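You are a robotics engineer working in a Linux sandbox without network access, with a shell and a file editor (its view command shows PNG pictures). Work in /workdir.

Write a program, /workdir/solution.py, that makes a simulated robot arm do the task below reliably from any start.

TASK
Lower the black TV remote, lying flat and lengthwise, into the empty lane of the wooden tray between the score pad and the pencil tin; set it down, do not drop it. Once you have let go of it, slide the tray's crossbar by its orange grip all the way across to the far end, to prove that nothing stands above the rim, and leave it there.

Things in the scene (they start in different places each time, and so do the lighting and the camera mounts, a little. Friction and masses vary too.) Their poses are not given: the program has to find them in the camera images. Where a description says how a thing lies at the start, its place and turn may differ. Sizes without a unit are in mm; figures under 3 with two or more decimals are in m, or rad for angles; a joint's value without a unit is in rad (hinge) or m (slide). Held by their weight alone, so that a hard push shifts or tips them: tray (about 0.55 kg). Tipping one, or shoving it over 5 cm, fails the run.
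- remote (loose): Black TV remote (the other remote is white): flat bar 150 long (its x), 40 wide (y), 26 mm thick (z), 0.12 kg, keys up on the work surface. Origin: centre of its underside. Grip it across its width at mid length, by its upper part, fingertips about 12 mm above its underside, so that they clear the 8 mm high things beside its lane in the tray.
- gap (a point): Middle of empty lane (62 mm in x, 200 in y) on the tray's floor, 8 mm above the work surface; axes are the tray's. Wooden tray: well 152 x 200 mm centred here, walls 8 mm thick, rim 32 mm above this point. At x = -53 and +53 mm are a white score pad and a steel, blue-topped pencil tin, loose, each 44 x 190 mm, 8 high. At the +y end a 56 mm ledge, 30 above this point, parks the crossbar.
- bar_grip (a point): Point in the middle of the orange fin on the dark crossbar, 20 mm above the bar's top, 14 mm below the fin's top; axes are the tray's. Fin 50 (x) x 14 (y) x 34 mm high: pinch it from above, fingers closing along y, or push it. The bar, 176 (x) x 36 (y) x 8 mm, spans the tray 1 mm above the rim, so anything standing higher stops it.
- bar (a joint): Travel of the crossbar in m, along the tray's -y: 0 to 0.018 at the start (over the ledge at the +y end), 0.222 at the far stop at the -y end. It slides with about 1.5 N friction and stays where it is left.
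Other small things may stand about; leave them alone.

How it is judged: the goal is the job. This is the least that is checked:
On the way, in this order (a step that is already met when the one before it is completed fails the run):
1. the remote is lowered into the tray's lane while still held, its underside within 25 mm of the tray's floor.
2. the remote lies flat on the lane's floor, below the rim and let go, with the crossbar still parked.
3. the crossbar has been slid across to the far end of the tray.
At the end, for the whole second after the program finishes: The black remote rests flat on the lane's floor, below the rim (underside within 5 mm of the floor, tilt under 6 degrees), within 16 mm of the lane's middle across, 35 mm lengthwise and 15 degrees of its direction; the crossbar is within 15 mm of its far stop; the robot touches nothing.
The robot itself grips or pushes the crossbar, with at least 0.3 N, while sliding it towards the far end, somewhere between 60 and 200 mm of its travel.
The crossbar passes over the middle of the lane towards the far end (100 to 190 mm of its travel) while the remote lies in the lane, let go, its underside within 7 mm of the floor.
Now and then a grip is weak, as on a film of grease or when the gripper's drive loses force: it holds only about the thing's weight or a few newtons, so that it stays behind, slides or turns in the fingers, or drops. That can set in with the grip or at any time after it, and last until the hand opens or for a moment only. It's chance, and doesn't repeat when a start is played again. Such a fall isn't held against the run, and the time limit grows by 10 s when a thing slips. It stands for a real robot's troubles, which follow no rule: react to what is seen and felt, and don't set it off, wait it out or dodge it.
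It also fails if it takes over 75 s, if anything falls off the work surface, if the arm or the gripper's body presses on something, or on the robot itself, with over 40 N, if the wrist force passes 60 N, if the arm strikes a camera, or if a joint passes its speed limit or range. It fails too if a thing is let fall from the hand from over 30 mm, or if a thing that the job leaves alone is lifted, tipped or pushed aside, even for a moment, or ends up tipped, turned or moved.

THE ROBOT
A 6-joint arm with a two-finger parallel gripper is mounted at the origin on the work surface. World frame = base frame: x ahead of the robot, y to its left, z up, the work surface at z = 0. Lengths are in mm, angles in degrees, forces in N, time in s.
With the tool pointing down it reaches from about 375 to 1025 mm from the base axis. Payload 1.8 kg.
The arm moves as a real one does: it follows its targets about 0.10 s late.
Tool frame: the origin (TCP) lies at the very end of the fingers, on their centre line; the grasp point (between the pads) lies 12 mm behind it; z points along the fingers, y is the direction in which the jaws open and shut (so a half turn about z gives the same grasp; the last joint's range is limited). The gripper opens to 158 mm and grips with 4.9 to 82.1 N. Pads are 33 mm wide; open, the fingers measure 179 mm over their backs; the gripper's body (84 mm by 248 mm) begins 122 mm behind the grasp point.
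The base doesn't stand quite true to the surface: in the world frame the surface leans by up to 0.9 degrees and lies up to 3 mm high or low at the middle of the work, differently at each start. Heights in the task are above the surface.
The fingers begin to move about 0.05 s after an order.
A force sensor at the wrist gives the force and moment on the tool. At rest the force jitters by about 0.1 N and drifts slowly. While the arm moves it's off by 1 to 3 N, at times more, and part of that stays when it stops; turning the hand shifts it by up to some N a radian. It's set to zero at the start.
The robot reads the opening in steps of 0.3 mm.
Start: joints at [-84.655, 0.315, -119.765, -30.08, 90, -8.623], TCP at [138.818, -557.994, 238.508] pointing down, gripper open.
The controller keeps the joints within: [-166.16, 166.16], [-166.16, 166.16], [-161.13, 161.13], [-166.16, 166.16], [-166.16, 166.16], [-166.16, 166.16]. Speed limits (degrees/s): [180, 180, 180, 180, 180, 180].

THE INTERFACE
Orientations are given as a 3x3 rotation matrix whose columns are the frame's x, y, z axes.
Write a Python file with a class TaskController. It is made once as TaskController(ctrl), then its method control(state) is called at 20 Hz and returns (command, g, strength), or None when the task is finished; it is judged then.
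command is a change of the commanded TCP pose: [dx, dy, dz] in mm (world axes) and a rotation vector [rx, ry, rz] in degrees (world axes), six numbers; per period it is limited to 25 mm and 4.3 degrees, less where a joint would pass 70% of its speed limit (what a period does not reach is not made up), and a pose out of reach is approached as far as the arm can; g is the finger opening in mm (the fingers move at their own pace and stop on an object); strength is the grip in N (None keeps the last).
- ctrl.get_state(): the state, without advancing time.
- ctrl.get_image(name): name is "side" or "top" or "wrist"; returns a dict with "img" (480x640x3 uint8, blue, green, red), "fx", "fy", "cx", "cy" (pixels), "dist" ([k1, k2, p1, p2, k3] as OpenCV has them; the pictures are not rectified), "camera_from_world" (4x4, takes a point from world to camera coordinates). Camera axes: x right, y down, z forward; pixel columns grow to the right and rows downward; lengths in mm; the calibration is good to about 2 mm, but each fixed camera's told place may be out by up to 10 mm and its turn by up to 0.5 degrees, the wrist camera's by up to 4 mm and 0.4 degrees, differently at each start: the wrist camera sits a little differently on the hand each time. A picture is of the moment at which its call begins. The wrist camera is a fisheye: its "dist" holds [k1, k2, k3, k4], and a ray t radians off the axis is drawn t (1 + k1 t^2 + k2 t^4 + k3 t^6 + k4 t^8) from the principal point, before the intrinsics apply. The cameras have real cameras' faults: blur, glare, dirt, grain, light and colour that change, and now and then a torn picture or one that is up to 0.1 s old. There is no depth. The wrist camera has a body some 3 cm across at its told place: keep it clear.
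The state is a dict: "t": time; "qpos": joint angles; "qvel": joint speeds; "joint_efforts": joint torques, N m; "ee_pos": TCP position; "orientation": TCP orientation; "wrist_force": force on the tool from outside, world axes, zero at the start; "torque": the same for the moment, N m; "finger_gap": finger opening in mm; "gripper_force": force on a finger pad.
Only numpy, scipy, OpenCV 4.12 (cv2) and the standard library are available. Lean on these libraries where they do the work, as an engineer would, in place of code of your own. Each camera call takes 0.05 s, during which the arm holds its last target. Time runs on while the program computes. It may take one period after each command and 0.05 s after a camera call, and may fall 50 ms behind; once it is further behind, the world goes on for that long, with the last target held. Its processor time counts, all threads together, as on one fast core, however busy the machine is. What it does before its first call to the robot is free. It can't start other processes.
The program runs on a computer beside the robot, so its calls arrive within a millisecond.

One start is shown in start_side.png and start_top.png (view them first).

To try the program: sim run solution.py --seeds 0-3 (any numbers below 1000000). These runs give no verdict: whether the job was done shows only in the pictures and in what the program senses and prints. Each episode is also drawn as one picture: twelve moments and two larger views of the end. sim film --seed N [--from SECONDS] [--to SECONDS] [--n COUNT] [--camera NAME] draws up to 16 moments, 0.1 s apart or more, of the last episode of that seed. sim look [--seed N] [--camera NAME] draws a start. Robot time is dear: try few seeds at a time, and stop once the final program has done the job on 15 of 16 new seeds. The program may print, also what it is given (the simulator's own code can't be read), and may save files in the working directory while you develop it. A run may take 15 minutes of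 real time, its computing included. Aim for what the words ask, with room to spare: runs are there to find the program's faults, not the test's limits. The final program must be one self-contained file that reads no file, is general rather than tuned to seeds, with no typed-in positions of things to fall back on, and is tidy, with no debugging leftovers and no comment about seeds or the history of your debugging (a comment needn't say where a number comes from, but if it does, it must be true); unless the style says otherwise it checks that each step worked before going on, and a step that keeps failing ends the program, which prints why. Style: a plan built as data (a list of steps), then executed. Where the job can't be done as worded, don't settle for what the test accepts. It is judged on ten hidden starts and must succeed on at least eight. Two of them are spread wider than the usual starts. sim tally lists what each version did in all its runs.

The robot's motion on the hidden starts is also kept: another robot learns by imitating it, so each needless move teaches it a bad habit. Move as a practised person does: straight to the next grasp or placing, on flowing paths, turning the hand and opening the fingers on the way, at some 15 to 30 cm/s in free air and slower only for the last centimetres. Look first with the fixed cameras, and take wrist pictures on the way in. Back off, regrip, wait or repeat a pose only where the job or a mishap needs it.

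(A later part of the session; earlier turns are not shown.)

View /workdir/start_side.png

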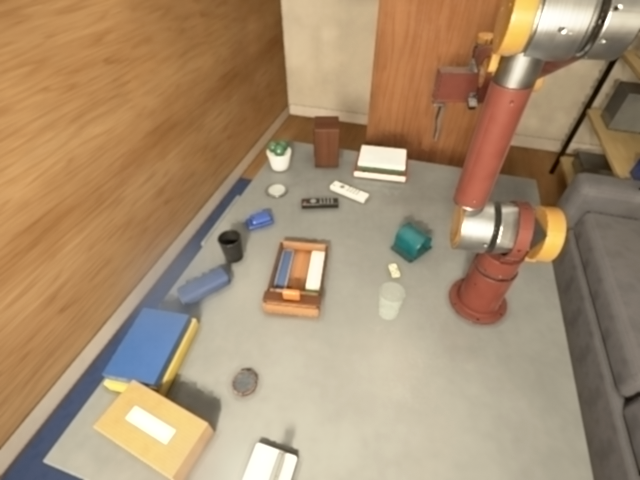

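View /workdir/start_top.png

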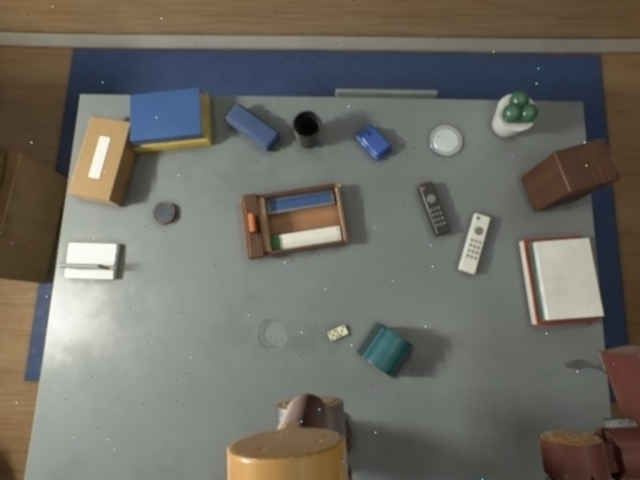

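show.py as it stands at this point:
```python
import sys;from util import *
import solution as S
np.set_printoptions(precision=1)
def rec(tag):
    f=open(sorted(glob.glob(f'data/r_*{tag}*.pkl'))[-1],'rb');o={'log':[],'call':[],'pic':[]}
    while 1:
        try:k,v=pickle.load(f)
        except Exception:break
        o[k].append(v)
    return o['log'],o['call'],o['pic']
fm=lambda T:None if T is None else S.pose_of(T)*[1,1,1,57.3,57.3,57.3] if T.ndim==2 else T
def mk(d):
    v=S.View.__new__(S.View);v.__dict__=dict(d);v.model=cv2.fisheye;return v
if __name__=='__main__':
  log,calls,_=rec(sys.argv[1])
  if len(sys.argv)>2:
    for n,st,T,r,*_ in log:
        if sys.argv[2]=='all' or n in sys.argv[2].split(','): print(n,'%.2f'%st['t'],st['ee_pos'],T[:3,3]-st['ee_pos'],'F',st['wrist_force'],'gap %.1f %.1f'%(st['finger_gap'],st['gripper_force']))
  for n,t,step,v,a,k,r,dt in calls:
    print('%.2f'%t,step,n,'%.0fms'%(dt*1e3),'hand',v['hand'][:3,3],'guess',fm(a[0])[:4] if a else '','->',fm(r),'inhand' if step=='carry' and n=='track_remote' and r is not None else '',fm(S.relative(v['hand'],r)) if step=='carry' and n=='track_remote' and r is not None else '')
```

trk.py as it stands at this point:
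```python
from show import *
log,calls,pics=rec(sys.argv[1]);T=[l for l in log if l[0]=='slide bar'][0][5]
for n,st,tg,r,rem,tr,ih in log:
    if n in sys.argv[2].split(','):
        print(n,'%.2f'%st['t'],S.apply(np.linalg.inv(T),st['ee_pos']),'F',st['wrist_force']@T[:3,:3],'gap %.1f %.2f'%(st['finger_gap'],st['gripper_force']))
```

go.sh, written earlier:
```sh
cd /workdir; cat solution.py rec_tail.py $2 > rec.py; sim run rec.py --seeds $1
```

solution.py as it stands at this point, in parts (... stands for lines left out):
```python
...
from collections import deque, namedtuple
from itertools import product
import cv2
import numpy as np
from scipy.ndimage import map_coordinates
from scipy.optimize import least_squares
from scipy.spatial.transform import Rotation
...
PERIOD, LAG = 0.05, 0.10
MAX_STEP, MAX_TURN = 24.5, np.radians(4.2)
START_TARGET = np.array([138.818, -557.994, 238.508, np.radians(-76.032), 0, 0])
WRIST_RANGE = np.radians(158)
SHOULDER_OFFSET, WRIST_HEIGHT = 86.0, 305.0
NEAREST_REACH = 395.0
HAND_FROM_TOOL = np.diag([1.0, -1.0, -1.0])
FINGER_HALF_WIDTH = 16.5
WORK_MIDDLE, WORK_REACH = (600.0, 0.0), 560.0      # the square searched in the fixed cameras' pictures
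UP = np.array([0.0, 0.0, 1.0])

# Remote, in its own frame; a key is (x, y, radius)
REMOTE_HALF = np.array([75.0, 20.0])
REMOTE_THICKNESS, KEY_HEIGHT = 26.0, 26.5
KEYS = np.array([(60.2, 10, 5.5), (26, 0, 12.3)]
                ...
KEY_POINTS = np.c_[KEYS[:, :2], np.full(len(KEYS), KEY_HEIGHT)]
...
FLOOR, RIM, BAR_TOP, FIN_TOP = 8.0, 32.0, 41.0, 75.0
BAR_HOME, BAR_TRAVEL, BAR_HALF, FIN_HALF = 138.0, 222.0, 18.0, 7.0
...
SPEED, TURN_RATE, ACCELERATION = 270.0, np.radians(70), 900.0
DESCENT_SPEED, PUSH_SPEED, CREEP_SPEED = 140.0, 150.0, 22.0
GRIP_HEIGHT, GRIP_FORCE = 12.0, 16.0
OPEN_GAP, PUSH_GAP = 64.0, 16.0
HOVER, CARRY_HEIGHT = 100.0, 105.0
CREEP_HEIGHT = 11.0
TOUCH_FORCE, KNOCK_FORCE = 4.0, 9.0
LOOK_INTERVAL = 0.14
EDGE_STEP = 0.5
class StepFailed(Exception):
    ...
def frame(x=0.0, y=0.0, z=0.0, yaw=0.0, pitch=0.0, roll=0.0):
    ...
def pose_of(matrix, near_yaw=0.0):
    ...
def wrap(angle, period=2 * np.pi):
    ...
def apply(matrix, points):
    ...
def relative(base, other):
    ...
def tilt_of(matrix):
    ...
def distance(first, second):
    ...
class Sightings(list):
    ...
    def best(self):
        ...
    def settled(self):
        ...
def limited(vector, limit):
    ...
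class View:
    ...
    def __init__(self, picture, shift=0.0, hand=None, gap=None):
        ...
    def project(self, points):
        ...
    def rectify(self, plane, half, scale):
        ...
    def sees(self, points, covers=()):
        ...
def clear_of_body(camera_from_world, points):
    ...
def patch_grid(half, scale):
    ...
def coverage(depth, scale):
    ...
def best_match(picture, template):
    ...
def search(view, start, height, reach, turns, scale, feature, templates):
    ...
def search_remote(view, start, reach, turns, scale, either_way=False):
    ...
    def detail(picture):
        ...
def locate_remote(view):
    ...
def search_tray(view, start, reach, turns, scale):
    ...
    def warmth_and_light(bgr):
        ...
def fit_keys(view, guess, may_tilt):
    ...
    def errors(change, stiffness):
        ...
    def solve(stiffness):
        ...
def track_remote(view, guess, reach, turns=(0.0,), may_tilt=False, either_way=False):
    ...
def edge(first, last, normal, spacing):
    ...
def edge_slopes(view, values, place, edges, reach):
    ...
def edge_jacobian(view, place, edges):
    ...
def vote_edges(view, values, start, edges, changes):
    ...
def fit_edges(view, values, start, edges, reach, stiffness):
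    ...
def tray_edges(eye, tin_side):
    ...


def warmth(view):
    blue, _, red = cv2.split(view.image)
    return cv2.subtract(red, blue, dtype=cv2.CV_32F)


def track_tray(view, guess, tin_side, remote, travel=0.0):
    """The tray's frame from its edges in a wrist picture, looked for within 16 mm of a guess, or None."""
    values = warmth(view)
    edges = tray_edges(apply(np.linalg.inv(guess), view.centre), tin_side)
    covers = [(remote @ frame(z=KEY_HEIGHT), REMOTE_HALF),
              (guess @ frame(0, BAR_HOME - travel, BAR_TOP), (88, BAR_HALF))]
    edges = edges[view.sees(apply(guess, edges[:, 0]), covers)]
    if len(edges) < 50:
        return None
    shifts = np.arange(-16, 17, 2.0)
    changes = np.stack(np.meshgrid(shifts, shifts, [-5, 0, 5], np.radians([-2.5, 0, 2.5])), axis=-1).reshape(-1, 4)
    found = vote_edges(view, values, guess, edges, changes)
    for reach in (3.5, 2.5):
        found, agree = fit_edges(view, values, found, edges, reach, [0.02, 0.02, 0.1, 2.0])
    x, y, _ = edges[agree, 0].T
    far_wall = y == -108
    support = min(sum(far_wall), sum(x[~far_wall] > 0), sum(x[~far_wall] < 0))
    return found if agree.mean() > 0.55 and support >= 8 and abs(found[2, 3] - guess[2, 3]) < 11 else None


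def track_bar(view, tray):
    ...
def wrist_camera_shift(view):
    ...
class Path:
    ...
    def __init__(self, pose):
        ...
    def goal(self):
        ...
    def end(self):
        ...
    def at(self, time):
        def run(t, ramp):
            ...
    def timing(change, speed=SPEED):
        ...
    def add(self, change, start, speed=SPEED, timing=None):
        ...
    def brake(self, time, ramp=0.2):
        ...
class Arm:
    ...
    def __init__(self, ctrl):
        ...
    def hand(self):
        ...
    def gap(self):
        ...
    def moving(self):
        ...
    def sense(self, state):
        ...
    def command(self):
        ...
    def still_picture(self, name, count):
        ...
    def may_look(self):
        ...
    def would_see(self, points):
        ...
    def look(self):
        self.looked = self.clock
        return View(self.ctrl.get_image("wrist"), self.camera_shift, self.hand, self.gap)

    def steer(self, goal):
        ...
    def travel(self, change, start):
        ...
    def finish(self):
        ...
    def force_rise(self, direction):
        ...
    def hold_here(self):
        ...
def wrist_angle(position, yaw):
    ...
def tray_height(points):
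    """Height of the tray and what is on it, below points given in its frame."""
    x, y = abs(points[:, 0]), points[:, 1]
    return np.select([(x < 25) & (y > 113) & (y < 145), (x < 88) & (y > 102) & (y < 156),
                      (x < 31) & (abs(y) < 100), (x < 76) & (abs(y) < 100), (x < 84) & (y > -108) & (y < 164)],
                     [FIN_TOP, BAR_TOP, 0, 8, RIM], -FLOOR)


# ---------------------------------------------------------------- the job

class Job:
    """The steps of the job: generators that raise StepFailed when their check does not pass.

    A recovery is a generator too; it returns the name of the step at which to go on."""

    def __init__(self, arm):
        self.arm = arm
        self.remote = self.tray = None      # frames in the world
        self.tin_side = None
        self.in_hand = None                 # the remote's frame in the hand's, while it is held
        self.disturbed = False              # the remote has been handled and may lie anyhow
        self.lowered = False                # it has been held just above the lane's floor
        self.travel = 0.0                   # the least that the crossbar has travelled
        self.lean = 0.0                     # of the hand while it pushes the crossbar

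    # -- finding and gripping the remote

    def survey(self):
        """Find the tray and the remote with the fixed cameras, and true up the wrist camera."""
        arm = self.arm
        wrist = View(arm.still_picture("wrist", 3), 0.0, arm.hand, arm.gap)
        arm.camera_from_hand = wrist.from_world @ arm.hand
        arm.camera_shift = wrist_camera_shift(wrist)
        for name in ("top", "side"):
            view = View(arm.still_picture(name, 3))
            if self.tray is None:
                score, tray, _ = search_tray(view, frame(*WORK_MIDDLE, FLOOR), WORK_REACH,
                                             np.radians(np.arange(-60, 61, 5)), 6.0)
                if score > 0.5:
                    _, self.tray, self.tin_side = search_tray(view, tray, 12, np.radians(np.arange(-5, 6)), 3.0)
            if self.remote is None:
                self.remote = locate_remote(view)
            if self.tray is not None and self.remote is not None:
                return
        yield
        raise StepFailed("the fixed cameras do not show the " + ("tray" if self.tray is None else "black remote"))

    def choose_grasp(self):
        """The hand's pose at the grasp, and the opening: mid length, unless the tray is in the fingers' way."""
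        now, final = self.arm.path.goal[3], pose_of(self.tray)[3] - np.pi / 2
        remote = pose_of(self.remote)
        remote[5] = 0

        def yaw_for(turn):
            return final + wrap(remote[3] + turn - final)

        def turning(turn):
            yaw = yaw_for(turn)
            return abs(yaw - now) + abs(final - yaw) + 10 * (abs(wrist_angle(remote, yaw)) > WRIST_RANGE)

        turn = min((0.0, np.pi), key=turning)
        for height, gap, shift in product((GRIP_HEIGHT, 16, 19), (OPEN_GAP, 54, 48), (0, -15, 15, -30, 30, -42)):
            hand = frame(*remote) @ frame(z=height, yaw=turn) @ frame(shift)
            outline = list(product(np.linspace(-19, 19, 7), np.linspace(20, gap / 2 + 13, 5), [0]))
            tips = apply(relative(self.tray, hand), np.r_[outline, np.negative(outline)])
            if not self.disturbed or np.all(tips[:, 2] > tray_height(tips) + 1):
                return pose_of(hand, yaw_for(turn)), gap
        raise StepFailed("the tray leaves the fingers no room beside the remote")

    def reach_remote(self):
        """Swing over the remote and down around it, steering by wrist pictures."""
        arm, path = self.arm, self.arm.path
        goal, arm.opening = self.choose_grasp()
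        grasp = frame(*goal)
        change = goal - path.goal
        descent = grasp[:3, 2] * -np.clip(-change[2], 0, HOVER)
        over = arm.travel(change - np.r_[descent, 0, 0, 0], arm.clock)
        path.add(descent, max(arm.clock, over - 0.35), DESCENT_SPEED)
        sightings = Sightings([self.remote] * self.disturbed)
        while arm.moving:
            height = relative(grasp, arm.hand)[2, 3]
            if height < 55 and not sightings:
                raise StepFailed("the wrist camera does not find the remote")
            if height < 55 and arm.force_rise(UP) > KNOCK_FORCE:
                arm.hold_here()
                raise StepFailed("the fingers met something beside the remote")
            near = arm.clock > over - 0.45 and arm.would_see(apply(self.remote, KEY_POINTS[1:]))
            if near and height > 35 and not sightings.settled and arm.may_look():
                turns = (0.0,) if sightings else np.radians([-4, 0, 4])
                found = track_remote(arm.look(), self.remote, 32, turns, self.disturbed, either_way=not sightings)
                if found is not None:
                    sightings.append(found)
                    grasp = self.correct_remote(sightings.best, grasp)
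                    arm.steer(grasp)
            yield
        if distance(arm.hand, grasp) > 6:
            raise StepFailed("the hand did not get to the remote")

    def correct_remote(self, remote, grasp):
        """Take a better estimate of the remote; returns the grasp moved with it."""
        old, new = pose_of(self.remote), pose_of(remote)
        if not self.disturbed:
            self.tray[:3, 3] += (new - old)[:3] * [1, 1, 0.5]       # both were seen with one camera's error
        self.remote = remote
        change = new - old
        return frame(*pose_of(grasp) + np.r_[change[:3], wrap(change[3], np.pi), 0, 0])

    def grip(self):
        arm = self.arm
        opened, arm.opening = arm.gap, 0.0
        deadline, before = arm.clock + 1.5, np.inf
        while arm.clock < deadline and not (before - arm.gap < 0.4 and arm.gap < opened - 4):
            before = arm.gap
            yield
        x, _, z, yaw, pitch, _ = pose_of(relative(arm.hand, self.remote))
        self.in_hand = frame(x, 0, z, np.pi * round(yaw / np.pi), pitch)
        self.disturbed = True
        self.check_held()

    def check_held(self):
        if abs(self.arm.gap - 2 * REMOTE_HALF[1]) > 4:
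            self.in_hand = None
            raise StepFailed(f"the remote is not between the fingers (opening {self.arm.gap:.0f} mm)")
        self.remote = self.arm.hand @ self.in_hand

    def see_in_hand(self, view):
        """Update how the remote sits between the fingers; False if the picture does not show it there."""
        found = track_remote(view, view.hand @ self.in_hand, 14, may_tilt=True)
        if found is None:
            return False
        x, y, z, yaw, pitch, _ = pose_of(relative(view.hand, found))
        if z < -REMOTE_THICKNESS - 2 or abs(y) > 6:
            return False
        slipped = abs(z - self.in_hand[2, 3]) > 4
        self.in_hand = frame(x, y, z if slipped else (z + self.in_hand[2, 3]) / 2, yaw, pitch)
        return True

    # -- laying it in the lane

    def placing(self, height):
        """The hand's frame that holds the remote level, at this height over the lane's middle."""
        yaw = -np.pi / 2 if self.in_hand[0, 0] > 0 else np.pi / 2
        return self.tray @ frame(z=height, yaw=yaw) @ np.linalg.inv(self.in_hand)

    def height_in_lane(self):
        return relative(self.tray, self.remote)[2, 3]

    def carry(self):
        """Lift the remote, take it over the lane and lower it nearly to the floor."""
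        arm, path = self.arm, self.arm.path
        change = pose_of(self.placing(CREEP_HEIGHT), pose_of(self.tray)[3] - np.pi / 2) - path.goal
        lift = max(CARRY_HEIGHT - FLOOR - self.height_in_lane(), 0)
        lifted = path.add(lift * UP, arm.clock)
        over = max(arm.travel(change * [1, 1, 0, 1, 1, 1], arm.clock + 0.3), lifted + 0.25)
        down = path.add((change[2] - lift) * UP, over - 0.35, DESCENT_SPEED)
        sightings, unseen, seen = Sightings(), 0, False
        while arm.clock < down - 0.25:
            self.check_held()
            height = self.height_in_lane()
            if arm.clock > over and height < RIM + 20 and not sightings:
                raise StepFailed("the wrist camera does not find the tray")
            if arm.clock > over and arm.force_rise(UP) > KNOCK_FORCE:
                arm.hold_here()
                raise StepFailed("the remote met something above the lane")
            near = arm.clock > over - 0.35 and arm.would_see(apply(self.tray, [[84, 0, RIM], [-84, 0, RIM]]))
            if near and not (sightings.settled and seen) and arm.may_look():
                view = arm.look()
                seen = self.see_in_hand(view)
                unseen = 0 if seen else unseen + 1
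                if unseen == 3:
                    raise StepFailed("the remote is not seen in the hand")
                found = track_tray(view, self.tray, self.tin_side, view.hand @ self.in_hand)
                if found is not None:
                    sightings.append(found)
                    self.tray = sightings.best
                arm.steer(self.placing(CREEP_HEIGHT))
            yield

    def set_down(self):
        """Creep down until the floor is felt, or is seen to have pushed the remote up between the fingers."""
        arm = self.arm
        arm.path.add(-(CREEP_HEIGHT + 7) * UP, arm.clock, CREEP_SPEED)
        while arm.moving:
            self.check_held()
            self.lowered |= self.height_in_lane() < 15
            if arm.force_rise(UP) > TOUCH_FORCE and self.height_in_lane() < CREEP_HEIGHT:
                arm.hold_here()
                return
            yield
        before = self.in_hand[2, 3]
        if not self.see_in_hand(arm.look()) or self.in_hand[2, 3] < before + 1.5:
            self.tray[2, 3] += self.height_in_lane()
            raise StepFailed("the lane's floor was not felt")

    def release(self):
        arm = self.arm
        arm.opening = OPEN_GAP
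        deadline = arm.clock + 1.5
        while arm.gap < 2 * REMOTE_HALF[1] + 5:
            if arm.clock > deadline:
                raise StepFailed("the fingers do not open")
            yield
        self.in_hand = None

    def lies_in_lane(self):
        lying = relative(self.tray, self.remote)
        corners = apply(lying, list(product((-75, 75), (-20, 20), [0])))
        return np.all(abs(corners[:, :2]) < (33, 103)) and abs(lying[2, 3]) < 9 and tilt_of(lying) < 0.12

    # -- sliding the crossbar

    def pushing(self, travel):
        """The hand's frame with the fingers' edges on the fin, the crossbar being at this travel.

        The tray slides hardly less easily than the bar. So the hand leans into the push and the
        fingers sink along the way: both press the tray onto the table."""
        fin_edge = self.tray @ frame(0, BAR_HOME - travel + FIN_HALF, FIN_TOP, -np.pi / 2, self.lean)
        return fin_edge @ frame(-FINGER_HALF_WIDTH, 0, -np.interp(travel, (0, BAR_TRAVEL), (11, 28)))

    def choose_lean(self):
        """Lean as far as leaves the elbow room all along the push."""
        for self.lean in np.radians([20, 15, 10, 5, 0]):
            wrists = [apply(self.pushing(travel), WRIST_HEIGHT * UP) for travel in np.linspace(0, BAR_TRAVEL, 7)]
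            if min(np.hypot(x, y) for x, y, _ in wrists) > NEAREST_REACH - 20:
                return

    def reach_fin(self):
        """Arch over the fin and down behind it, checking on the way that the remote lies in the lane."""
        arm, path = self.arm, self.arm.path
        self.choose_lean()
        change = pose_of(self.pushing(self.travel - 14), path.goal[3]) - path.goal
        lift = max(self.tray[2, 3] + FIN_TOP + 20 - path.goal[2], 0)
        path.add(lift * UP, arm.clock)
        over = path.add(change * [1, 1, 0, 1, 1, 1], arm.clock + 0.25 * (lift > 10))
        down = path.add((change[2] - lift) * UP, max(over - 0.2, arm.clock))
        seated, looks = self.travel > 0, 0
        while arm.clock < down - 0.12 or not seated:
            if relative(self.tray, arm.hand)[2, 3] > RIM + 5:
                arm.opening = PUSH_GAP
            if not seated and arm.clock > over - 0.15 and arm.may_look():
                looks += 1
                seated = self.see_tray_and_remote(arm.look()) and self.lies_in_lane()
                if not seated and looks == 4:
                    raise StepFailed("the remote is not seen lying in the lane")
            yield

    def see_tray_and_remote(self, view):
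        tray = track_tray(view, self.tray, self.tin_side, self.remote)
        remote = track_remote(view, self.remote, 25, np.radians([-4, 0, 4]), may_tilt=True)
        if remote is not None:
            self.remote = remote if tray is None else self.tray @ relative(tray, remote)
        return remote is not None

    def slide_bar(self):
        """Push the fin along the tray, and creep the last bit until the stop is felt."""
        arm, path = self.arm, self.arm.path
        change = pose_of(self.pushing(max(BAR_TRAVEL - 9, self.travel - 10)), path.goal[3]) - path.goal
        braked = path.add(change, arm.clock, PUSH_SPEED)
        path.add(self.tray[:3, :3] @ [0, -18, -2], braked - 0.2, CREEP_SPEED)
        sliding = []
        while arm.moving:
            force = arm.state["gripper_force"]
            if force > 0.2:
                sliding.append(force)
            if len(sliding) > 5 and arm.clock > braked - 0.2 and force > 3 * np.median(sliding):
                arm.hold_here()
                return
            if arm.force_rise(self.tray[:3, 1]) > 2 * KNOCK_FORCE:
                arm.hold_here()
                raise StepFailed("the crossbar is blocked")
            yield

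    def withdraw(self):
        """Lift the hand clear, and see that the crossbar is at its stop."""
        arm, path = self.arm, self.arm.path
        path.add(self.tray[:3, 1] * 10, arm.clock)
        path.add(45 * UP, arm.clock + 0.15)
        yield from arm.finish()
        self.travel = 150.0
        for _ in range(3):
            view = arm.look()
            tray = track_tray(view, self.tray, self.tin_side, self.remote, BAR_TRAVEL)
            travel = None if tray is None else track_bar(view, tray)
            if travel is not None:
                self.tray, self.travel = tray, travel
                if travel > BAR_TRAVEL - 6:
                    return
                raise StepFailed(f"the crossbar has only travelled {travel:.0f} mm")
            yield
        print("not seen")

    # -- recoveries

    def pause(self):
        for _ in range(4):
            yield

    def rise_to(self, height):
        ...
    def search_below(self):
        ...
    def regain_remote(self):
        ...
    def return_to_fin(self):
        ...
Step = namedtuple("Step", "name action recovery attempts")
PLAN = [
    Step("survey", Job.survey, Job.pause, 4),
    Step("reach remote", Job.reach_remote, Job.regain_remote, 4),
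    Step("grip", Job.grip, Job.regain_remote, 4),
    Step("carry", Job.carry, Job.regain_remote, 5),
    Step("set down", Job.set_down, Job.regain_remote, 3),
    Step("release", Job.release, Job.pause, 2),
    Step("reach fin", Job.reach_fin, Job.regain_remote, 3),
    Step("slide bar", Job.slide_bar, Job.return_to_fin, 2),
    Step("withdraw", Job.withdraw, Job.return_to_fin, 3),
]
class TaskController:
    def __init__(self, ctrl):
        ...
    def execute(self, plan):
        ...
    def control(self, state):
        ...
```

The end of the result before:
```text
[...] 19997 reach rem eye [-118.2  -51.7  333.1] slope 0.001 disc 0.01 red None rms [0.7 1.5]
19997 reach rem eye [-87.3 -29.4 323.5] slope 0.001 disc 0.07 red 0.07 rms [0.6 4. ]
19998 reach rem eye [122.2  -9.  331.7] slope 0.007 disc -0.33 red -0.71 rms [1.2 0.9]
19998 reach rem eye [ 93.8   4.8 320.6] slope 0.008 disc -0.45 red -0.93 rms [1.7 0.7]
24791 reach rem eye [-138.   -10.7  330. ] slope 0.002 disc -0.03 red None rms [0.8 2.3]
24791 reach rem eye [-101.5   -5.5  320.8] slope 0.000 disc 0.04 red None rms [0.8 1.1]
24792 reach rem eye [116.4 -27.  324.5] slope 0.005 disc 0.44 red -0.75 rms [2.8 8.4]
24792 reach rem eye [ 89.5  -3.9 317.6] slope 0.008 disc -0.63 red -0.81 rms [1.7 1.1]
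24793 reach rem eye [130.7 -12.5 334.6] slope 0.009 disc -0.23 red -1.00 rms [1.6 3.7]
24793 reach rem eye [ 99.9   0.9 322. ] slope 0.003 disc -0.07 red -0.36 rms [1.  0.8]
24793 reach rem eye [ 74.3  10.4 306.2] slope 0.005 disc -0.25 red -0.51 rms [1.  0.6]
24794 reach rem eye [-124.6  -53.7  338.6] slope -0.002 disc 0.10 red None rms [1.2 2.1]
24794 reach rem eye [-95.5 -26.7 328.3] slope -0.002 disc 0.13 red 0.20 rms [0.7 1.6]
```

```bash
cd /workdir; python3 - <<'E'
s=open('solution.py').read()
def between(a,b,new):
    global s
    i=s.index(a);j=s.index(b,i) if b else len(s);s=s[:i]+new+s[j:]
def rep(a,b):
    global s
    assert a in s,a;s=s.replace(a,b)
rep('''        self.looked = self.clock
        return View(self.ctrl.get_image("wrist"), self.camera_shift, self.hand, self.gap)
''','''        """A wrist picture, with the hand's frame that belongs to its told place."""
        self.looked = self.clock
        picture = self.ctrl.get_image("wrist")
        hand = np.linalg.solve(picture["camera_from_world"], self.camera_from_hand)
        return View(picture, self.camera_shift, hand, self.gap)
''')
rep("""        slipped = abs(z - self.in_hand[2, 3]) > 4
        self.in_hand = frame(x, y, z if slipped else (z + self.in_hand[2, 3]) / 2, yaw, pitch)
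""","""        slipped = abs(z - self.in_hand[2, 3]) > 5 or abs(pitch - pose_of(self.in_hand)[4]) > 0.05
        self.in_hand = frame(x, y, z if slipped else self.in_hand[2, 3], yaw, pitch)
""")
between("                looks += 1\n","    def slide_bar",'''                looks += 1
                found = track_remote(arm.look(), self.remote, 25, np.radians([-4, 0, 4]), may_tilt=True)
                if found is not None:
                    self.remote = found
                    seated = self.lies_in_lane()
                if not seated and looks == 3:
                    raise StepFailed("the remote is not seen lying in the lane")
            yield

''')
rep("arm.clock > over - 0.15 and arm.may_look()","arm.clock > over - 0.2 and arm.may_look()")
rep("FINGER_HALF_WIDTH = 16.5","FINGER_EDGE = 13.5      # from the fingers' centre line to where their edges meet the fin")
rep("frame(-FINGER_HALF_WIDTH, 0","frame(-FINGER_EDGE, 0")
rep("self.pushing(self.travel - 14)","self.pushing(self.travel - 16)")
between("    def slide_bar","    # -- recoveries",'''    def slide_bar(self):
        """Push the fin along the tray, and creep the last bit until the stop is felt."""
        arm, path = self.arm, self.arm.path
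        self.travel = max(self.travel, BAR_TRAVEL - 8)
        braked = path.add(pose_of(self.pushing(self.travel), path.goal[3]) - path.goal, arm.clock, PUSH_SPEED)
        path.add(self.tray[:3, :3] @ [0, self.travel - BAR_TRAVEL - 4, -1.5], braked - 0.2, CREEP_SPEED)
        sliding, self.stop_felt = [], False
        while arm.moving and not self.stop_felt:
            yield
            force = arm.state["gripper_force"]
            if arm.clock > braked and len(sliding) > 3:
                self.stop_felt = force > 1.2 * np.percentile(sliding, 75)
            elif force > 0.2:
                sliding.append(force)
            if arm.force_rise(self.tray[:3, 1]) > KNOCK_FORCE:
                arm.hold_here()
                raise StepFailed("the crossbar is blocked")
        arm.hold_here()

    def withdraw(self):
        """Lift the hand clear, and see that the crossbar is at its stop."""
        arm, path = self.arm, self.arm.path
        path.add(self.tray[:3, 1] * 10, arm.clock)
        path.add(45 * UP, arm.clock + 0.15)
        yield from arm.finish()
        for _ in range(3):
            view = arm.look()
            tray = track_tray(view, self.tray, self.tin_side, self.remote, BAR_TRAVEL)
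            travel = None if tray is None else track_bar(view, tray)
            if travel is not None:
                self.tray, self.travel = tray, travel
                if travel > BAR_TRAVEL - 5:
                    return
                raise StepFailed(f"the crossbar has only travelled {travel:.0f} mm")
            yield
        if not self.stop_felt:
            raise StepFailed("the crossbar's stop was neither felt nor seen")

''')
rep("        self.lean = 0.0   ","        self.stop_felt = False\n        self.lean = 0.0   ")
rep("""        before = self.in_hand[2, 3]
        if not self.see_in_hand(arm.look()) or self.in_hand[2, 3] < before + 1.5:""","""        before = self.in_hand[2, 3]
        if not self.see_in_hand(arm.look()) or self.in_hand[2, 3] < before + 3:""")
open('solution.py','w').write(s)
E
cat > summ.py <<'E'
from show import *
import re
txt=open(sys.argv[1] if len(sys.argv)>1 else 'out.txt').read()
for seed,body in re.findall(r'seed (\d+): (.*?)(?=\nseed )',txt,re.S):
    tag=re.search(r'rec (\S+)',body).group(1);log,calls,pics=rec(tag)
    msgs=[l.strip() for l in body.split('printed:')[1].splitlines()[2:]]
    print('seed',seed,tag,body.split('(')[0],'%.1fs'%log[-1][1]['t'],re.search(r"\{.*\}",body).group(0),msgs)
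    try:
        g=[l for l in log if l[0]=='carry'][0];rl=[l for l in log if l[0]=='release'][-1];T=rl[5];rs=[l for l in log if l[0]=='release'][0]
        w=[l for l in log if l[0]=='withdraw'][0]
        seat=[S.relative(T,c[6]) for c in calls if c[2]=='reach fin' and c[6] is not None]
        tr=[S.relative(T,c[6])[:3,3] for c in calls if c[2]=='withdraw' and c[0]=='track_tray' and c[6] is not None]
        miss=[(c[2],c[0][6:]) for c in calls if c[6] is None]
        print('    inhand',g[6][:3,3],'touchTCP',S.apply(np.linalg.inv(T),rs[1]['ee_pos']),'seat',fm(seat[-1])[:4],'stopY %.1f F %.1f'%(S.apply(np.linalg.inv(T),w[1]['ee_pos'])[1],w[1]['gripper_force']),'traymoved',tr[-1] if tr else None,'bar',[float(c[6]) for c in calls if c[0]=='track_bar' and c[6] is not None],'pics',len(pics)-6,'miss',miss)
    except Exception as e: print('   ',repr(e))
E
bash go.sh 6-13 > out.txt; python3 summ.py
```

```text
seed 6 222888_29534 ran  14.8s {'wrist_N': 7.55, 'joint_speed': 0.35} ['5.3 s, carry: the remote is not between the fingers (opening 17 mm)', 'Done.']
    inhand [  0.9   0.  -13. ] touchTCP [ 1.4  1.3 12.9] seat [  1.9   1.2  -1.1 -90. ] stopY -53.4 F 2.3 traymoved [-0.2 -2.2  3.2] bar [223.0] pics 8 miss []
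seed 7 222888_29533 ran  12.5s {'wrist_N': 11.87, 'joint_speed': 0.31} ['Done.']
    inhand [  0.3   0.  -12.4] touchTCP [ 2.9 -0.2 14.2] seat [  3.3  -0.1  -2.1 -90. ] stopY -58.8 F 1.2 traymoved [ 4.1 -2.2  0.5] bar [228.0] pics 7 miss []
seed 8 222888_29531 ran  12.0s {'wrist_N': 10.66, 'joint_speed': 0.22} ['Done.']
    inhand [ -0.7   0.  -12.6] touchTCP [ 1.7 -0.6 14.6] seat [ 1.8  0.3 -1.  90.2] stopY -53.3 F 2.2 traymoved [-0.9 -1.6  1.5] bar [222.5] pics 8 miss [('reach remote', 'remote'), ('reach remote', 'remote')]
seed 9 222888_29532 ran  12.5s {'wrist_N': 10.1, 'joint_speed': 0.28} ['Done.']
    inhand [ -0.1   0.  -12.2] touchTCP [ 1.2 -1.8 13.1] seat [  2.   -2.   -1.  -89.7] stopY -54.5 F 1.8 traymoved [ 1.7 -4.1 -0. ] bar [222.5] pics 8 miss [('reach remote', 'remote'), ('reach remote', 'remote')]
seed 10 222904_518 ran  12.2s {'wrist_N': 9.88, 'joint_speed': 0.36} ['Done.']
    inhand [  0.1   0.  -12.7] touchTCP [ 1.1  1.7 11.2] seat [ 1.6  1.3 -1.5 90.1] stopY -56.1 F 2.2 traymoved [ 2.9 -5.5  0.5] bar [223.0] pics 7 miss []
seed 11 222904_521 ran  12.5s {'wrist_N': 10.52, 'joint_speed': 0.44} ['Done.']
    inhand [ -0.9   0.  -12.3] touchTCP [ 0.6 -0.  12.9] seat [  0.9   2.   -0.9 -89.6] stopY -55.3 F 1.8 traymoved [ 1.1 -3.7  1. ] bar [222.5] pics 8 miss [('reach remote', 'remote'), ('reach remote', 'remote')]
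seed 12 222904_524 ran  12.7s {'wrist_N': 8.45, 'joint_speed': 0.4} ['Done.']
    inhand [ -0.1   0.  -12. ] touchTCP [ 1.2 -1.8 12.5] seat [ 1.9 -0.1 -1.4 90.1] stopY -53.3 F 2.3 traymoved [ 0.2 -3.2  0.2] bar [222.5] pics 6 miss []
seed 13 222907_1564 ran  12.0s {'wrist_N': 6.73, 'joint_speed': 0.26} ['Done.']
    inhand [ -0.2   0.  -12.9] touchTCP [ 0.9 -1.6 15.7] seat [ 0.9 -0.6 -1.  90.4] stopY -53.5 F 1.9 traymoved [ 0.8 -2.3 -0.6] bar [222.5] pics 7 miss []
```

```bash
cd /workdir; for t in 29531 29532 _521 ; do python3 show.py ${t#_} | grep "reach remote"|cut -c1-170; done; python3 trk.py 29533 "slide bar" | awk 'NR%2==0||NR>38';python3 trk.py _518 "slide bar" | awk 'NR%2==0||NR>38'; python3 show.py 29534 "grip,carry,reach remote" | awk '$2>4.2&&$2<7.6 || $3>4.2&&$3<7.6'| cut -c1-150
```

```text
2.84 reach remote track_remote 12ms hand [ 460.3 -261.1  131.6] guess [ 517.4 -210.5    0.    91. ] -> None  
3.04 reach remote track_remote 8ms hand [ 476.9 -244.7  124.7] guess [ 517.4 -210.5    0.    91. ] -> None  
3.24 reach remote track_remote 12ms hand [ 510.8 -217.3  112. ] guess [ 517.4 -210.5    0.    91. ] -> [ 516.9 -203.2    1.1   90.8    0.     0. ]  
3.44 reach remote track_remote 8ms hand [ 520.8 -212.3   93.5] guess [ 516.9 -203.2    1.1   90.8] -> [ 517.1 -203.5    2.3   90.7    0.     0. ]  
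3.47 reach remote track_remote 8ms hand [ 607.3 -181.7  126.6] guess [ 672.6 -133.4    0.   -50. ] -> None  
3.67 reach remote track_remote 12ms hand [ 639.9 -158.9  119.9] guess [ 672.6 -133.4    0.   -50. ] -> [ 663.5 -137.5    2.   -49.5    0.    -0. ]  
3.87 reach remote track_remote 8ms hand [ 663.  -142.2  112.1] guess [ 663.5 -137.5    2.   -49.5] -> None  
4.07 reach remote track_remote 8ms hand [ 667.  -138.8   98.9] guess [ 663.5 -137.5    2.   -49.5] -> [ 663.3 -137.2    1.5  -49.6    0.    -0. ]  
3.21 reach remote track_remote 7ms hand [ 531.2 -197.4  127.2] guess [ 586.5 -151.8    0.   -50. ] -> None  
3.41 reach remote track_remote 8ms hand [ 560.8 -172.5  119.3] guess [ 586.5 -151.8    0.   -50. ] -> None  
3.61 reach remote track_remote 16ms hand [ 581.3 -157.1  108.9] guess [ 586.5 -151.8    0.   -50. ] -> [ 596.2 -151.4   -0.7  -50.1   -0.    -0. ]  
3.81 reach remote track_remote 8ms hand [ 589.2 -152.8   88.5] guess [ 596.2 -151.4   -0.7  -50.1] -> [ 596.4 -151.4   -0.1  -50.2   -0.    -0. ]  
slide bar 9.32 [  2.2 177.4  76.3] F [ 0.4 -0.2 -2.1] gap 16.1 0.00
slide bar 9.42 [  0.7 177.2  70. ] F [-0.2  0.2 -2.6] gap 16.1 0.00
slide bar 9.52 [ -1.6 175.1  68.8] F [-0.6  2.8  0.4] gap 16.1 0.00
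slide bar 9.62 [ -2.7 159.8  64.4] F [-0.8  0.2 -2.2] gap 16.1 0.00
slide bar 9.72 [ -2.6 146.4  65.2] F [-0.8  2.8 -1.6] gap 16.1 0.76
slide bar 9.82 [ -1.1 129.8  65.1] F [-0.8  1.  -1.9] gap 16.1 0.74
slide bar 9.92 [  0.2 114.1  65.2] F [-0.3  1.5 -1.9] gap 16.1 0.70
slide bar 10.02 [ 1.4 98.7 65.1] F [-0.9  2.9 -2.3] gap 16.1 0.70
slide bar 10.12 [ 2.  83.8 64.7] F [-0.   1.8 -0.4] gap 16.1 1.05
slide bar 10.22 [ 2.1 69.3 64.2] F [-1.8  2.7  2. ] gap 16.1 1.44
slide bar 10.32 [ 2.1 53.6 62.8] F [-0.5  2.1  1.6] gap 16.1 1.44
slide bar 10.42 [ 1.7 38.4 61.2] F [0.1 1.6 2.9] gap 16.1 1.40
slide bar 10.52 [ 1.1 23.3 59.6] F [0.6 1.5 2.3] gap 16.1 1.39
slide bar 10.62 [ 0.7  8.4 58.3] F [0.1 1.5 3.4] gap 16.1 1.41
slide bar 10.72 [ 0.3 -6.6 57. ] F [-1.   2.2  2.7] gap 16.1 1.43
slide bar 10.82 [  0.1 -21.5  55.8] F [-0.6  2.3  2.6] gap 16.1 1.44
slide bar 10.92 [  0.  -35.9  54.6] F [-0.   1.2  1.7] gap 16.1 1.36
slide bar 11.02 [ -0.  -45.7  53.8] F [0.2 1.3 1.7] gap 16.1 1.25
slide bar 11.12 [ -0.1 -49.7  53.5] F [-0.3  1.7  1.4] gap 16.1 1.21
slide bar 11.17 [ -0.1 -50.7  53.4] F [-0.6  1.5  2.1] gap 16.1 1.25
slide bar 11.22 [ -0.1 -51.8  53.2] F [-0.5  1.2  1.9] gap 16.1 1.25
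slide bar 11.27 [ -0.1 -52.8  53.1] F [-0.3  1.4  2.2] gap 16.1 1.24
slide bar 11.32 [ -0.1 -53.7  53. ] F [0.1 1.3 2. ] gap 16.1 1.24
slide bar 11.37 [ -0.1 -54.8  52.9] F [-0.3  1.7  1.7] gap 16.1 1.25
slide bar 11.42 [ -0.1 -55.9  52.7] F [-0.3  1.5  1.7] gap 16.1 1.26
slide bar 11.47 [ -0.1 -57.   52.6] F [-0.1  1.6  1.8] gap 16.1 1.24
slide bar 11.52 [ -0.1 -57.9  52.4] F [-0.3  1.3  1.7] gap 16.1 1.23
slide bar 11.57 [ -0.1 -58.5  52.3] F [-0.2  1.   1.6] gap 16.1 1.21
slide bar 11.62 [ -0.1 -58.7  52.3] F [-0.2  1.2  1.7] gap 16.1 1.21
slide bar 9.22 [  2.4 176.7  75.4] F [ 0.2  0.8 -2.4] gap 16.1 0.00
slide bar 9.32 [  1.3 176.5  69.8] F [ 0.4  0.3 -2.8] gap 16.1 0.00
slide bar 9.42 [ -1.4 175.   68.8] F [-0.7  3.5  0.6] gap 16.1 0.00
slide bar 9.52 [ -2.8 160.   64.6] F [-0.9 -0.1 -2. ] gap 16.1 0.00
slide bar 9.62 [ -2.3 146.7  65.7] F [-1.4  3.4 -1.3] gap 16.1 0.76
slide bar 9.72 [ -1.2 130.6  65.7] F [-1.6  2.6 -0.8] gap 16.1 0.88
slide bar 9.82 [  0.7 114.5  65.8] F [-2.1  2.  -1.5] gap 16.1 0.73
slide bar 9.92 [ 1.3 99.5 65.5] F [-1.8  2.2  1. ] gap 16.1 1.23
slide bar 10.02 [ 1.6 84.3 64.8] F [-2.9  2.8  1.8] gap 16.1 1.47
slide bar 10.12 [ 1.9 68.7 63.7] F [-1.4  2.3  3.3] gap 16.1 1.55
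slide bar 10.22 [ 1.9 53.4 62.4] F [-0.6  2.3  2.9] gap 16.1 1.58
slide bar 10.32 [ 1.6 38.2 60.9] F [-0.2  1.9  3.2] gap 16.1 1.56
slide bar 10.42 [ 1.1 23.2 59.5] F [1.2 2.2 2.5] gap 16.1 1.55
slide bar 10.52 [ 0.6  8.2 58.1] F [0.8 1.7 2.8] gap 16.1 1.55
slide bar 10.62 [ 0.3 -6.7 56.9] F [0.1 2.1 2.5] gap 16.1 1.57
slide bar 10.72 [  0.2 -21.6  55.8] F [-0.5  2.1  2.7] gap 16.1 1.57
slide bar 10.82 [  0.  -35.9  54.6] F [-0.6  0.9  3.2] gap 16.1 1.48
slide bar 10.92 [ -0.  -45.7  53.8] F [-0.7  1.6  2.6] gap 16.1 1.38
slide bar 11.02 [ -0.  -49.8  53.5] F [-0.4  2.   2. ] gap 16.1 1.32
slide bar 11.07 [ -0.1 -50.8  53.4] F [-0.8  2.1  2.3] gap 16.1 1.36
slide bar 11.12 [ -0.1 -51.8  53.2] F [-0.5  2.1  2.9] gap 16.1 1.35
slide bar 11.17 [ -0.1 -52.8  53.1] F [-0.2  2.4  2.6] gap 16.1 1.33
slide bar 11.22 [ -0.1 -53.8  53. ] F [-0.7  2.3  2.4] gap 16.1 1.36
slide bar 11.27 [ -0.1 -54.8  52.9] F [-0.3  2.3  2.6] gap 16.1 1.34
slide bar 11.32 [ -0.1 -55.9  52.7] F [-0.3  1.9  2.7] gap 16.1 1.37
reach remote 4.23 [ 632.3 -106.4   57.6] [ -4.5   2.4 -24. ] F [ 0.8 -0.8  0.3] gap 63.9 0.0
reach remote 4.28 [ 631.9 -106.5   50.2] [ -4.2   2.4 -23.6] F [ 0.7 -0.2 -0.3] gap 63.9 0.0
reach remote 4.33 [ 631.9 -106.4   43.1] [ -4.2   2.4 -22.9] F [ 0.6 -0.6  0.6] gap 63.9 0.0
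reach remote 4.38 [ 632.1 -106.4   36.1] [ -4.3   2.3 -20.7] F [ 0.8 -0.4  0.5] gap 63.9 0.0
reach remote 4.43 [ 632.1 -106.5   29.3] [ -4.3   2.4 -16.5] F [ 0.6 -0.4  0.1] gap 63.9 0.0
reach remote 4.48 [ 631.5 -106.4   22.9] [ -3.7   2.4 -10.9] F [ 0.9 -1.5 -0.8] gap 63.9 0.0
reach remote 4.53 [ 630.4 -106.    17.6] [-2.6  2.  -5.7] F [-0.1 -1.3 -1.2] gap 63.9 0.0
reach remote 4.58 [ 629.2 -105.6   14.2] [-1.4  1.5 -2.3] F [ 0.1 -1.1 -1. ] gap 63.9 0.0
reach remote 4.63 [ 628.8 -105.4   13. ] [-1.   1.3 -1.1] F [-0.2 -1.3 -0.9] gap 63.9 0.0
grip 4.68 [ 629.3 -105.1   13.2] [-1.5  1.  -1.3] F [ 0.  -1.3  0. ] gap 63.9 0.0
grip 4.73 [ 629.8 -104.9   13.6] [-2.   0.9 -1.7] F [ 0.4 -0.9  0.4] gap 63.9 0.0
grip 4.78 [ 629.7 -104.8   13.5] [-1.9  0.7 -1.6] F [ 0.8 -1.2  0.5] gap 57.6 0.0
grip 4.83 [ 629.1 -104.6   13. ] [-1.3  0.5 -1.1] F [ 0.5 -1.1 -0.3] gap 45.5 0.0
grip 4.88 [ 628.8 -104.4   12.9] [-1.1  0.4 -1. ] F [ 0.6 -1.  -0.3] gap 40.0 16.0
carry 4.93 [ 628.8 -104.4   12.9] [-1.   0.3 -0.9] F [ 0.9 -1.4  0.5] gap 40.0 16.0
carry 4.98 [ 628.8 -104.4   12.9] [-1.   0.3  0.1] F [ 0.9 -1.4  0.4] gap 40.0 16.0
carry 5.03 [ 628.8 -104.3   12.9] [-1.   0.3  2.5] F [ 0.9 -1.5  0.8] gap 40.0 16.0
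carry 5.08 [ 628.7 -104.3   12.9] [-0.9  0.2  6.9] F [ 0.9 -1.3  0.7] gap 40.0 9.2
carry 5.13 [ 628.5 -104.2   12.9] [-0.8  0.2 13.5] F [ 1.8 -1.5 -1. ] gap 40.0 7.1
carry 5.18 [ 626.9 -104.    13.8] [ 0.8 -0.1 21.4] F [ 0.1 -1.8 -3. ] gap 40.0 6.9
carry 5.23 [ 625.6 -103.5   17.5] [ 2.1 -0.4 28.2] F [ 0.  -1.2 -3.7] gap 40.0 6.9
carry 5.28 [ 625.3 -103.3   24.6] [ 2.   0.1 32.9] F [ 0.9 -0.7 -2.3] gap 39.7 6.6
carry 5.33 [ 624.9 -103.1   33.7] [ 1.7  1.1 35.7] F [ 0.7 -1.1 -1.7] gap 16.7 0.0
carry 5.38 [ 623.6 -102.7   43.6] [ 2.5  1.6 35.9] F [ 1.2 -1.7 -1.2] gap 5.8 0.0
carry 5.43 [ 622.7 -101.7   54.5] [ 3.2  0.9 32.7] F [ 0.7 -1.1 -1.2] gap 12.4 0.0
carry 5.48 [ 623.1 -100.6   66.3] [ 2.8 -0.1 27. ] F [ 1.  -1.5  1.1] gap 24.5 0.0
carry 5.53 [ 624.  -100.2   77. ] [ 1.9 -0.5 21.7] F [ 0.6 -0.5  2.7] gap 38.3 0.0
carry 5.58 [ 624.3 -100.1   85.4] [ 1.5 -0.6 17.4] F [ 1.3 -1.6  2.3] gap 52.7 0.0
carry 5.63 [623.8 -99.9  91.4] [ 2.1 -0.8 13.2] F [ 0.9 -0.5  1.2] gap 60.2 0.0
carry 5.68 [623.3 -99.6  96.1] [ 2.6 -1.1  8.9] F [-0.3 -0.8  1. ] gap 62.5 0.0
carry 5.73 [623.7 -99.7  99.9] [ 2.2 -1.   5. ] F [ 0.1 -0.8  1.1] gap 63.6 0.0
carry 5.78 [ 624.5 -100.   102.5] [ 1.4 -0.6  2.5] F [ 0.1 -1.2  1.3] gap 63.9 0.0
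carry 5.83 [ 624.7 -100.2  103.3] [ 1.1 -0.5  1.6] F [ 0.5 -1.3  0.7] gap 63.9 0.0
reach remote 5.88 [ 624.4 -100.   103.1] [ 1.4 -0.7  1.6] F [ 0.5 -1.1 -0.2] gap 63.9 0.0
reach remote 5.98 [ 624.3 -100.   103. ] [ 1.5 -1.   0.2] F [ 0.3 -0.9 -0.2] gap 63.9 0.0
reach remote 6.03 [ 624.8 -100.1  103.4] [ 0.8 -1.5 -3.8] F [ 0.5 -0.8  0.2] gap 63.9 0.0
reach remote 6.08 [ 624.9 -100.2  103.5] [ 0.5 -2.1 -9.6] F [ 0.6 -1.1  0.6] gap 63.9 0.0
reach remote 6.18 [ 625.6 -100.3  102.4] [ -0.3  -2.4 -15.3] F [-0.3 -0.8  0.2] gap 63.9 0.0
reach remote 6.23 [ 627.8 -101.   101.2] [ -2.5  -1.7 -21.1] F [-0.6 -0.6  2. ] gap 63.9 0.0
reach remote 6.28 [ 630.5 -101.8   98.1] [ -5.3  -0.9 -24.9] F [ 2.  -1.3  3.9] gap 63.9 0.0
reach remote 6.33 [ 630.3 -102.    91.2] [ -5.1  -0.7 -25. ] F [ 0.8 -1.2  1.7] gap 63.9 0.0
reach remote 6.38 [ 628.3 -101.3   82.1] [ -3.1  -1.4 -22.9] F [-0.1 -0.5 -0.1] gap 63.9 0.0
reach remote 6.43 [ 627.1 -100.7   73.8] [ -1.8  -1.9 -21.6] F [-0.3  0.1 -0.9] gap 63.9 0.0
reach remote 6.48 [ 627.2 -100.9   66.8] [ -2.   -1.8 -21.6] F [ 0.2 -0.4 -0.6] gap 63.9 0.0
reach remote 6.53 [ 627.7 -101.2   60.2] [ -2.5  -1.5 -22. ] F [ 0.3 -1.4  0.2] gap 63.9 0.0
reach remote 6.58 [ 628.  -101.1   53.3] [ -2.8  -1.6 -22.1] F [ 0.5 -1.5  0.1] gap 63.9 0.0
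reach remote 6.63 [ 627.9 -101.1   46.1] [ -2.7  -1.6 -21.8] F [ 0.1 -1.7 -0.5] gap 63.9 0.0
reach remote 6.68 [ 627.9 -101.2   39. ] [ -2.7  -1.5 -20.4] F [ 0.8 -1.  -0.1] gap 63.9 0.0
reach remote 6.73 [ 627.9 -101.1   32. ] [ -2.7  -1.5 -17.1] F [ 0.9 -0.6  0. ] gap 63.9 0.0
reach remote 6.78 [ 627.6 -101.    25.3] [ -2.4  -1.6 -12. ] F [ 0.9 -0.7  0.2] gap 63.9 0.0
reach remote 6.83 [ 626.9 -100.9   19.6] [-1.7 -1.8 -6.5] F [ 1.2 -1.  -0.6] gap 63.9 0.0
reach remote 6.88 [ 626.  -100.7   15.5] [-0.8 -2.  -2.5] F [ 0.3 -1.4 -1.3] gap 63.9 0.0
reach remote 6.93 [ 625.7 -100.5   13.6] [-0.4 -2.2 -0.5] F [ 0.1 -0.9 -0.6] gap 63.9 0.0
reach remote 6.98 [ 626.1 -100.5   13.5] [-0.9 -2.2 -0.4] F [ 0.4 -0.9 -0.3] gap 63.9 0.0
grip 7.03 [ 626.8 -100.8   14. ] [-1.6 -1.9 -1. ] F [ 0.4 -0.8  0.3] gap 63.9 0.0
grip 7.08 [ 627.1 -101.2   14.3] [-1.9 -1.5 -1.3] F [ 0.5 -1.1  0.6] gap 63.9 0.0
grip 7.13 [ 626.7 -101.6   14. ] [-1.4 -1.  -1. ] F [ 0.5 -1.1  0.2] gap 57.6 0.0
grip 7.18 [ 626.1 -101.9   13.7] [-0.9 -0.8 -0.7] F [ 0.6 -1.1 -0.2] gap 45.5 0.0
grip 7.23 [ 626.  -102.1   13.7] [-0.8 -0.6 -0.7] F [ 0.6 -1.2 -0.6] gap 40.0 16.0
carry 7.28 [ 626.  -102.1   13.7] [-0.8 -0.6 -0.5] F [ 0.7 -0.9  0.6] gap 40.0 16.0
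carry 7.33 [ 626.  -102.2   13.7] [-0.8 -0.5  0.4] F [ 0.9 -0.4  1. ] gap 40.0 16.0
carry 7.38 [ 625.9 -102.3   13.7] [-0.7 -0.3  2.8] F [ 0.8 -0.6  1.2] gap 40.0 16.0
carry 7.43 [ 625.9 -102.5   13.7] [-0.7 -0.2  7.3] F [ 0.8 -0.4  1.2] gap 40.0 16.0
carry 7.48 [ 625.7 -102.6   13.7] [-0.4 -0.1 13.9] F [ 1.9 -1.5 -1.8] gap 40.0 16.0
carry 7.53 [ 623.8 -102.6   14.5] [ 1.4 -0.1 21.9] F [ 0.2 -1.4 -4.2] gap 40.0 16.0
carry 7.58 [ 622.3 -102.4   18.2] [ 2.8 -0.2 28.8] F [-0.5 -2.3 -4.3] gap 40.0 16.0
0.00  wrist_camera_shift 4ms hand [ 138.5 -555.9  237.1] guess  -> [ 1.2 -0.2 -2.2]
```

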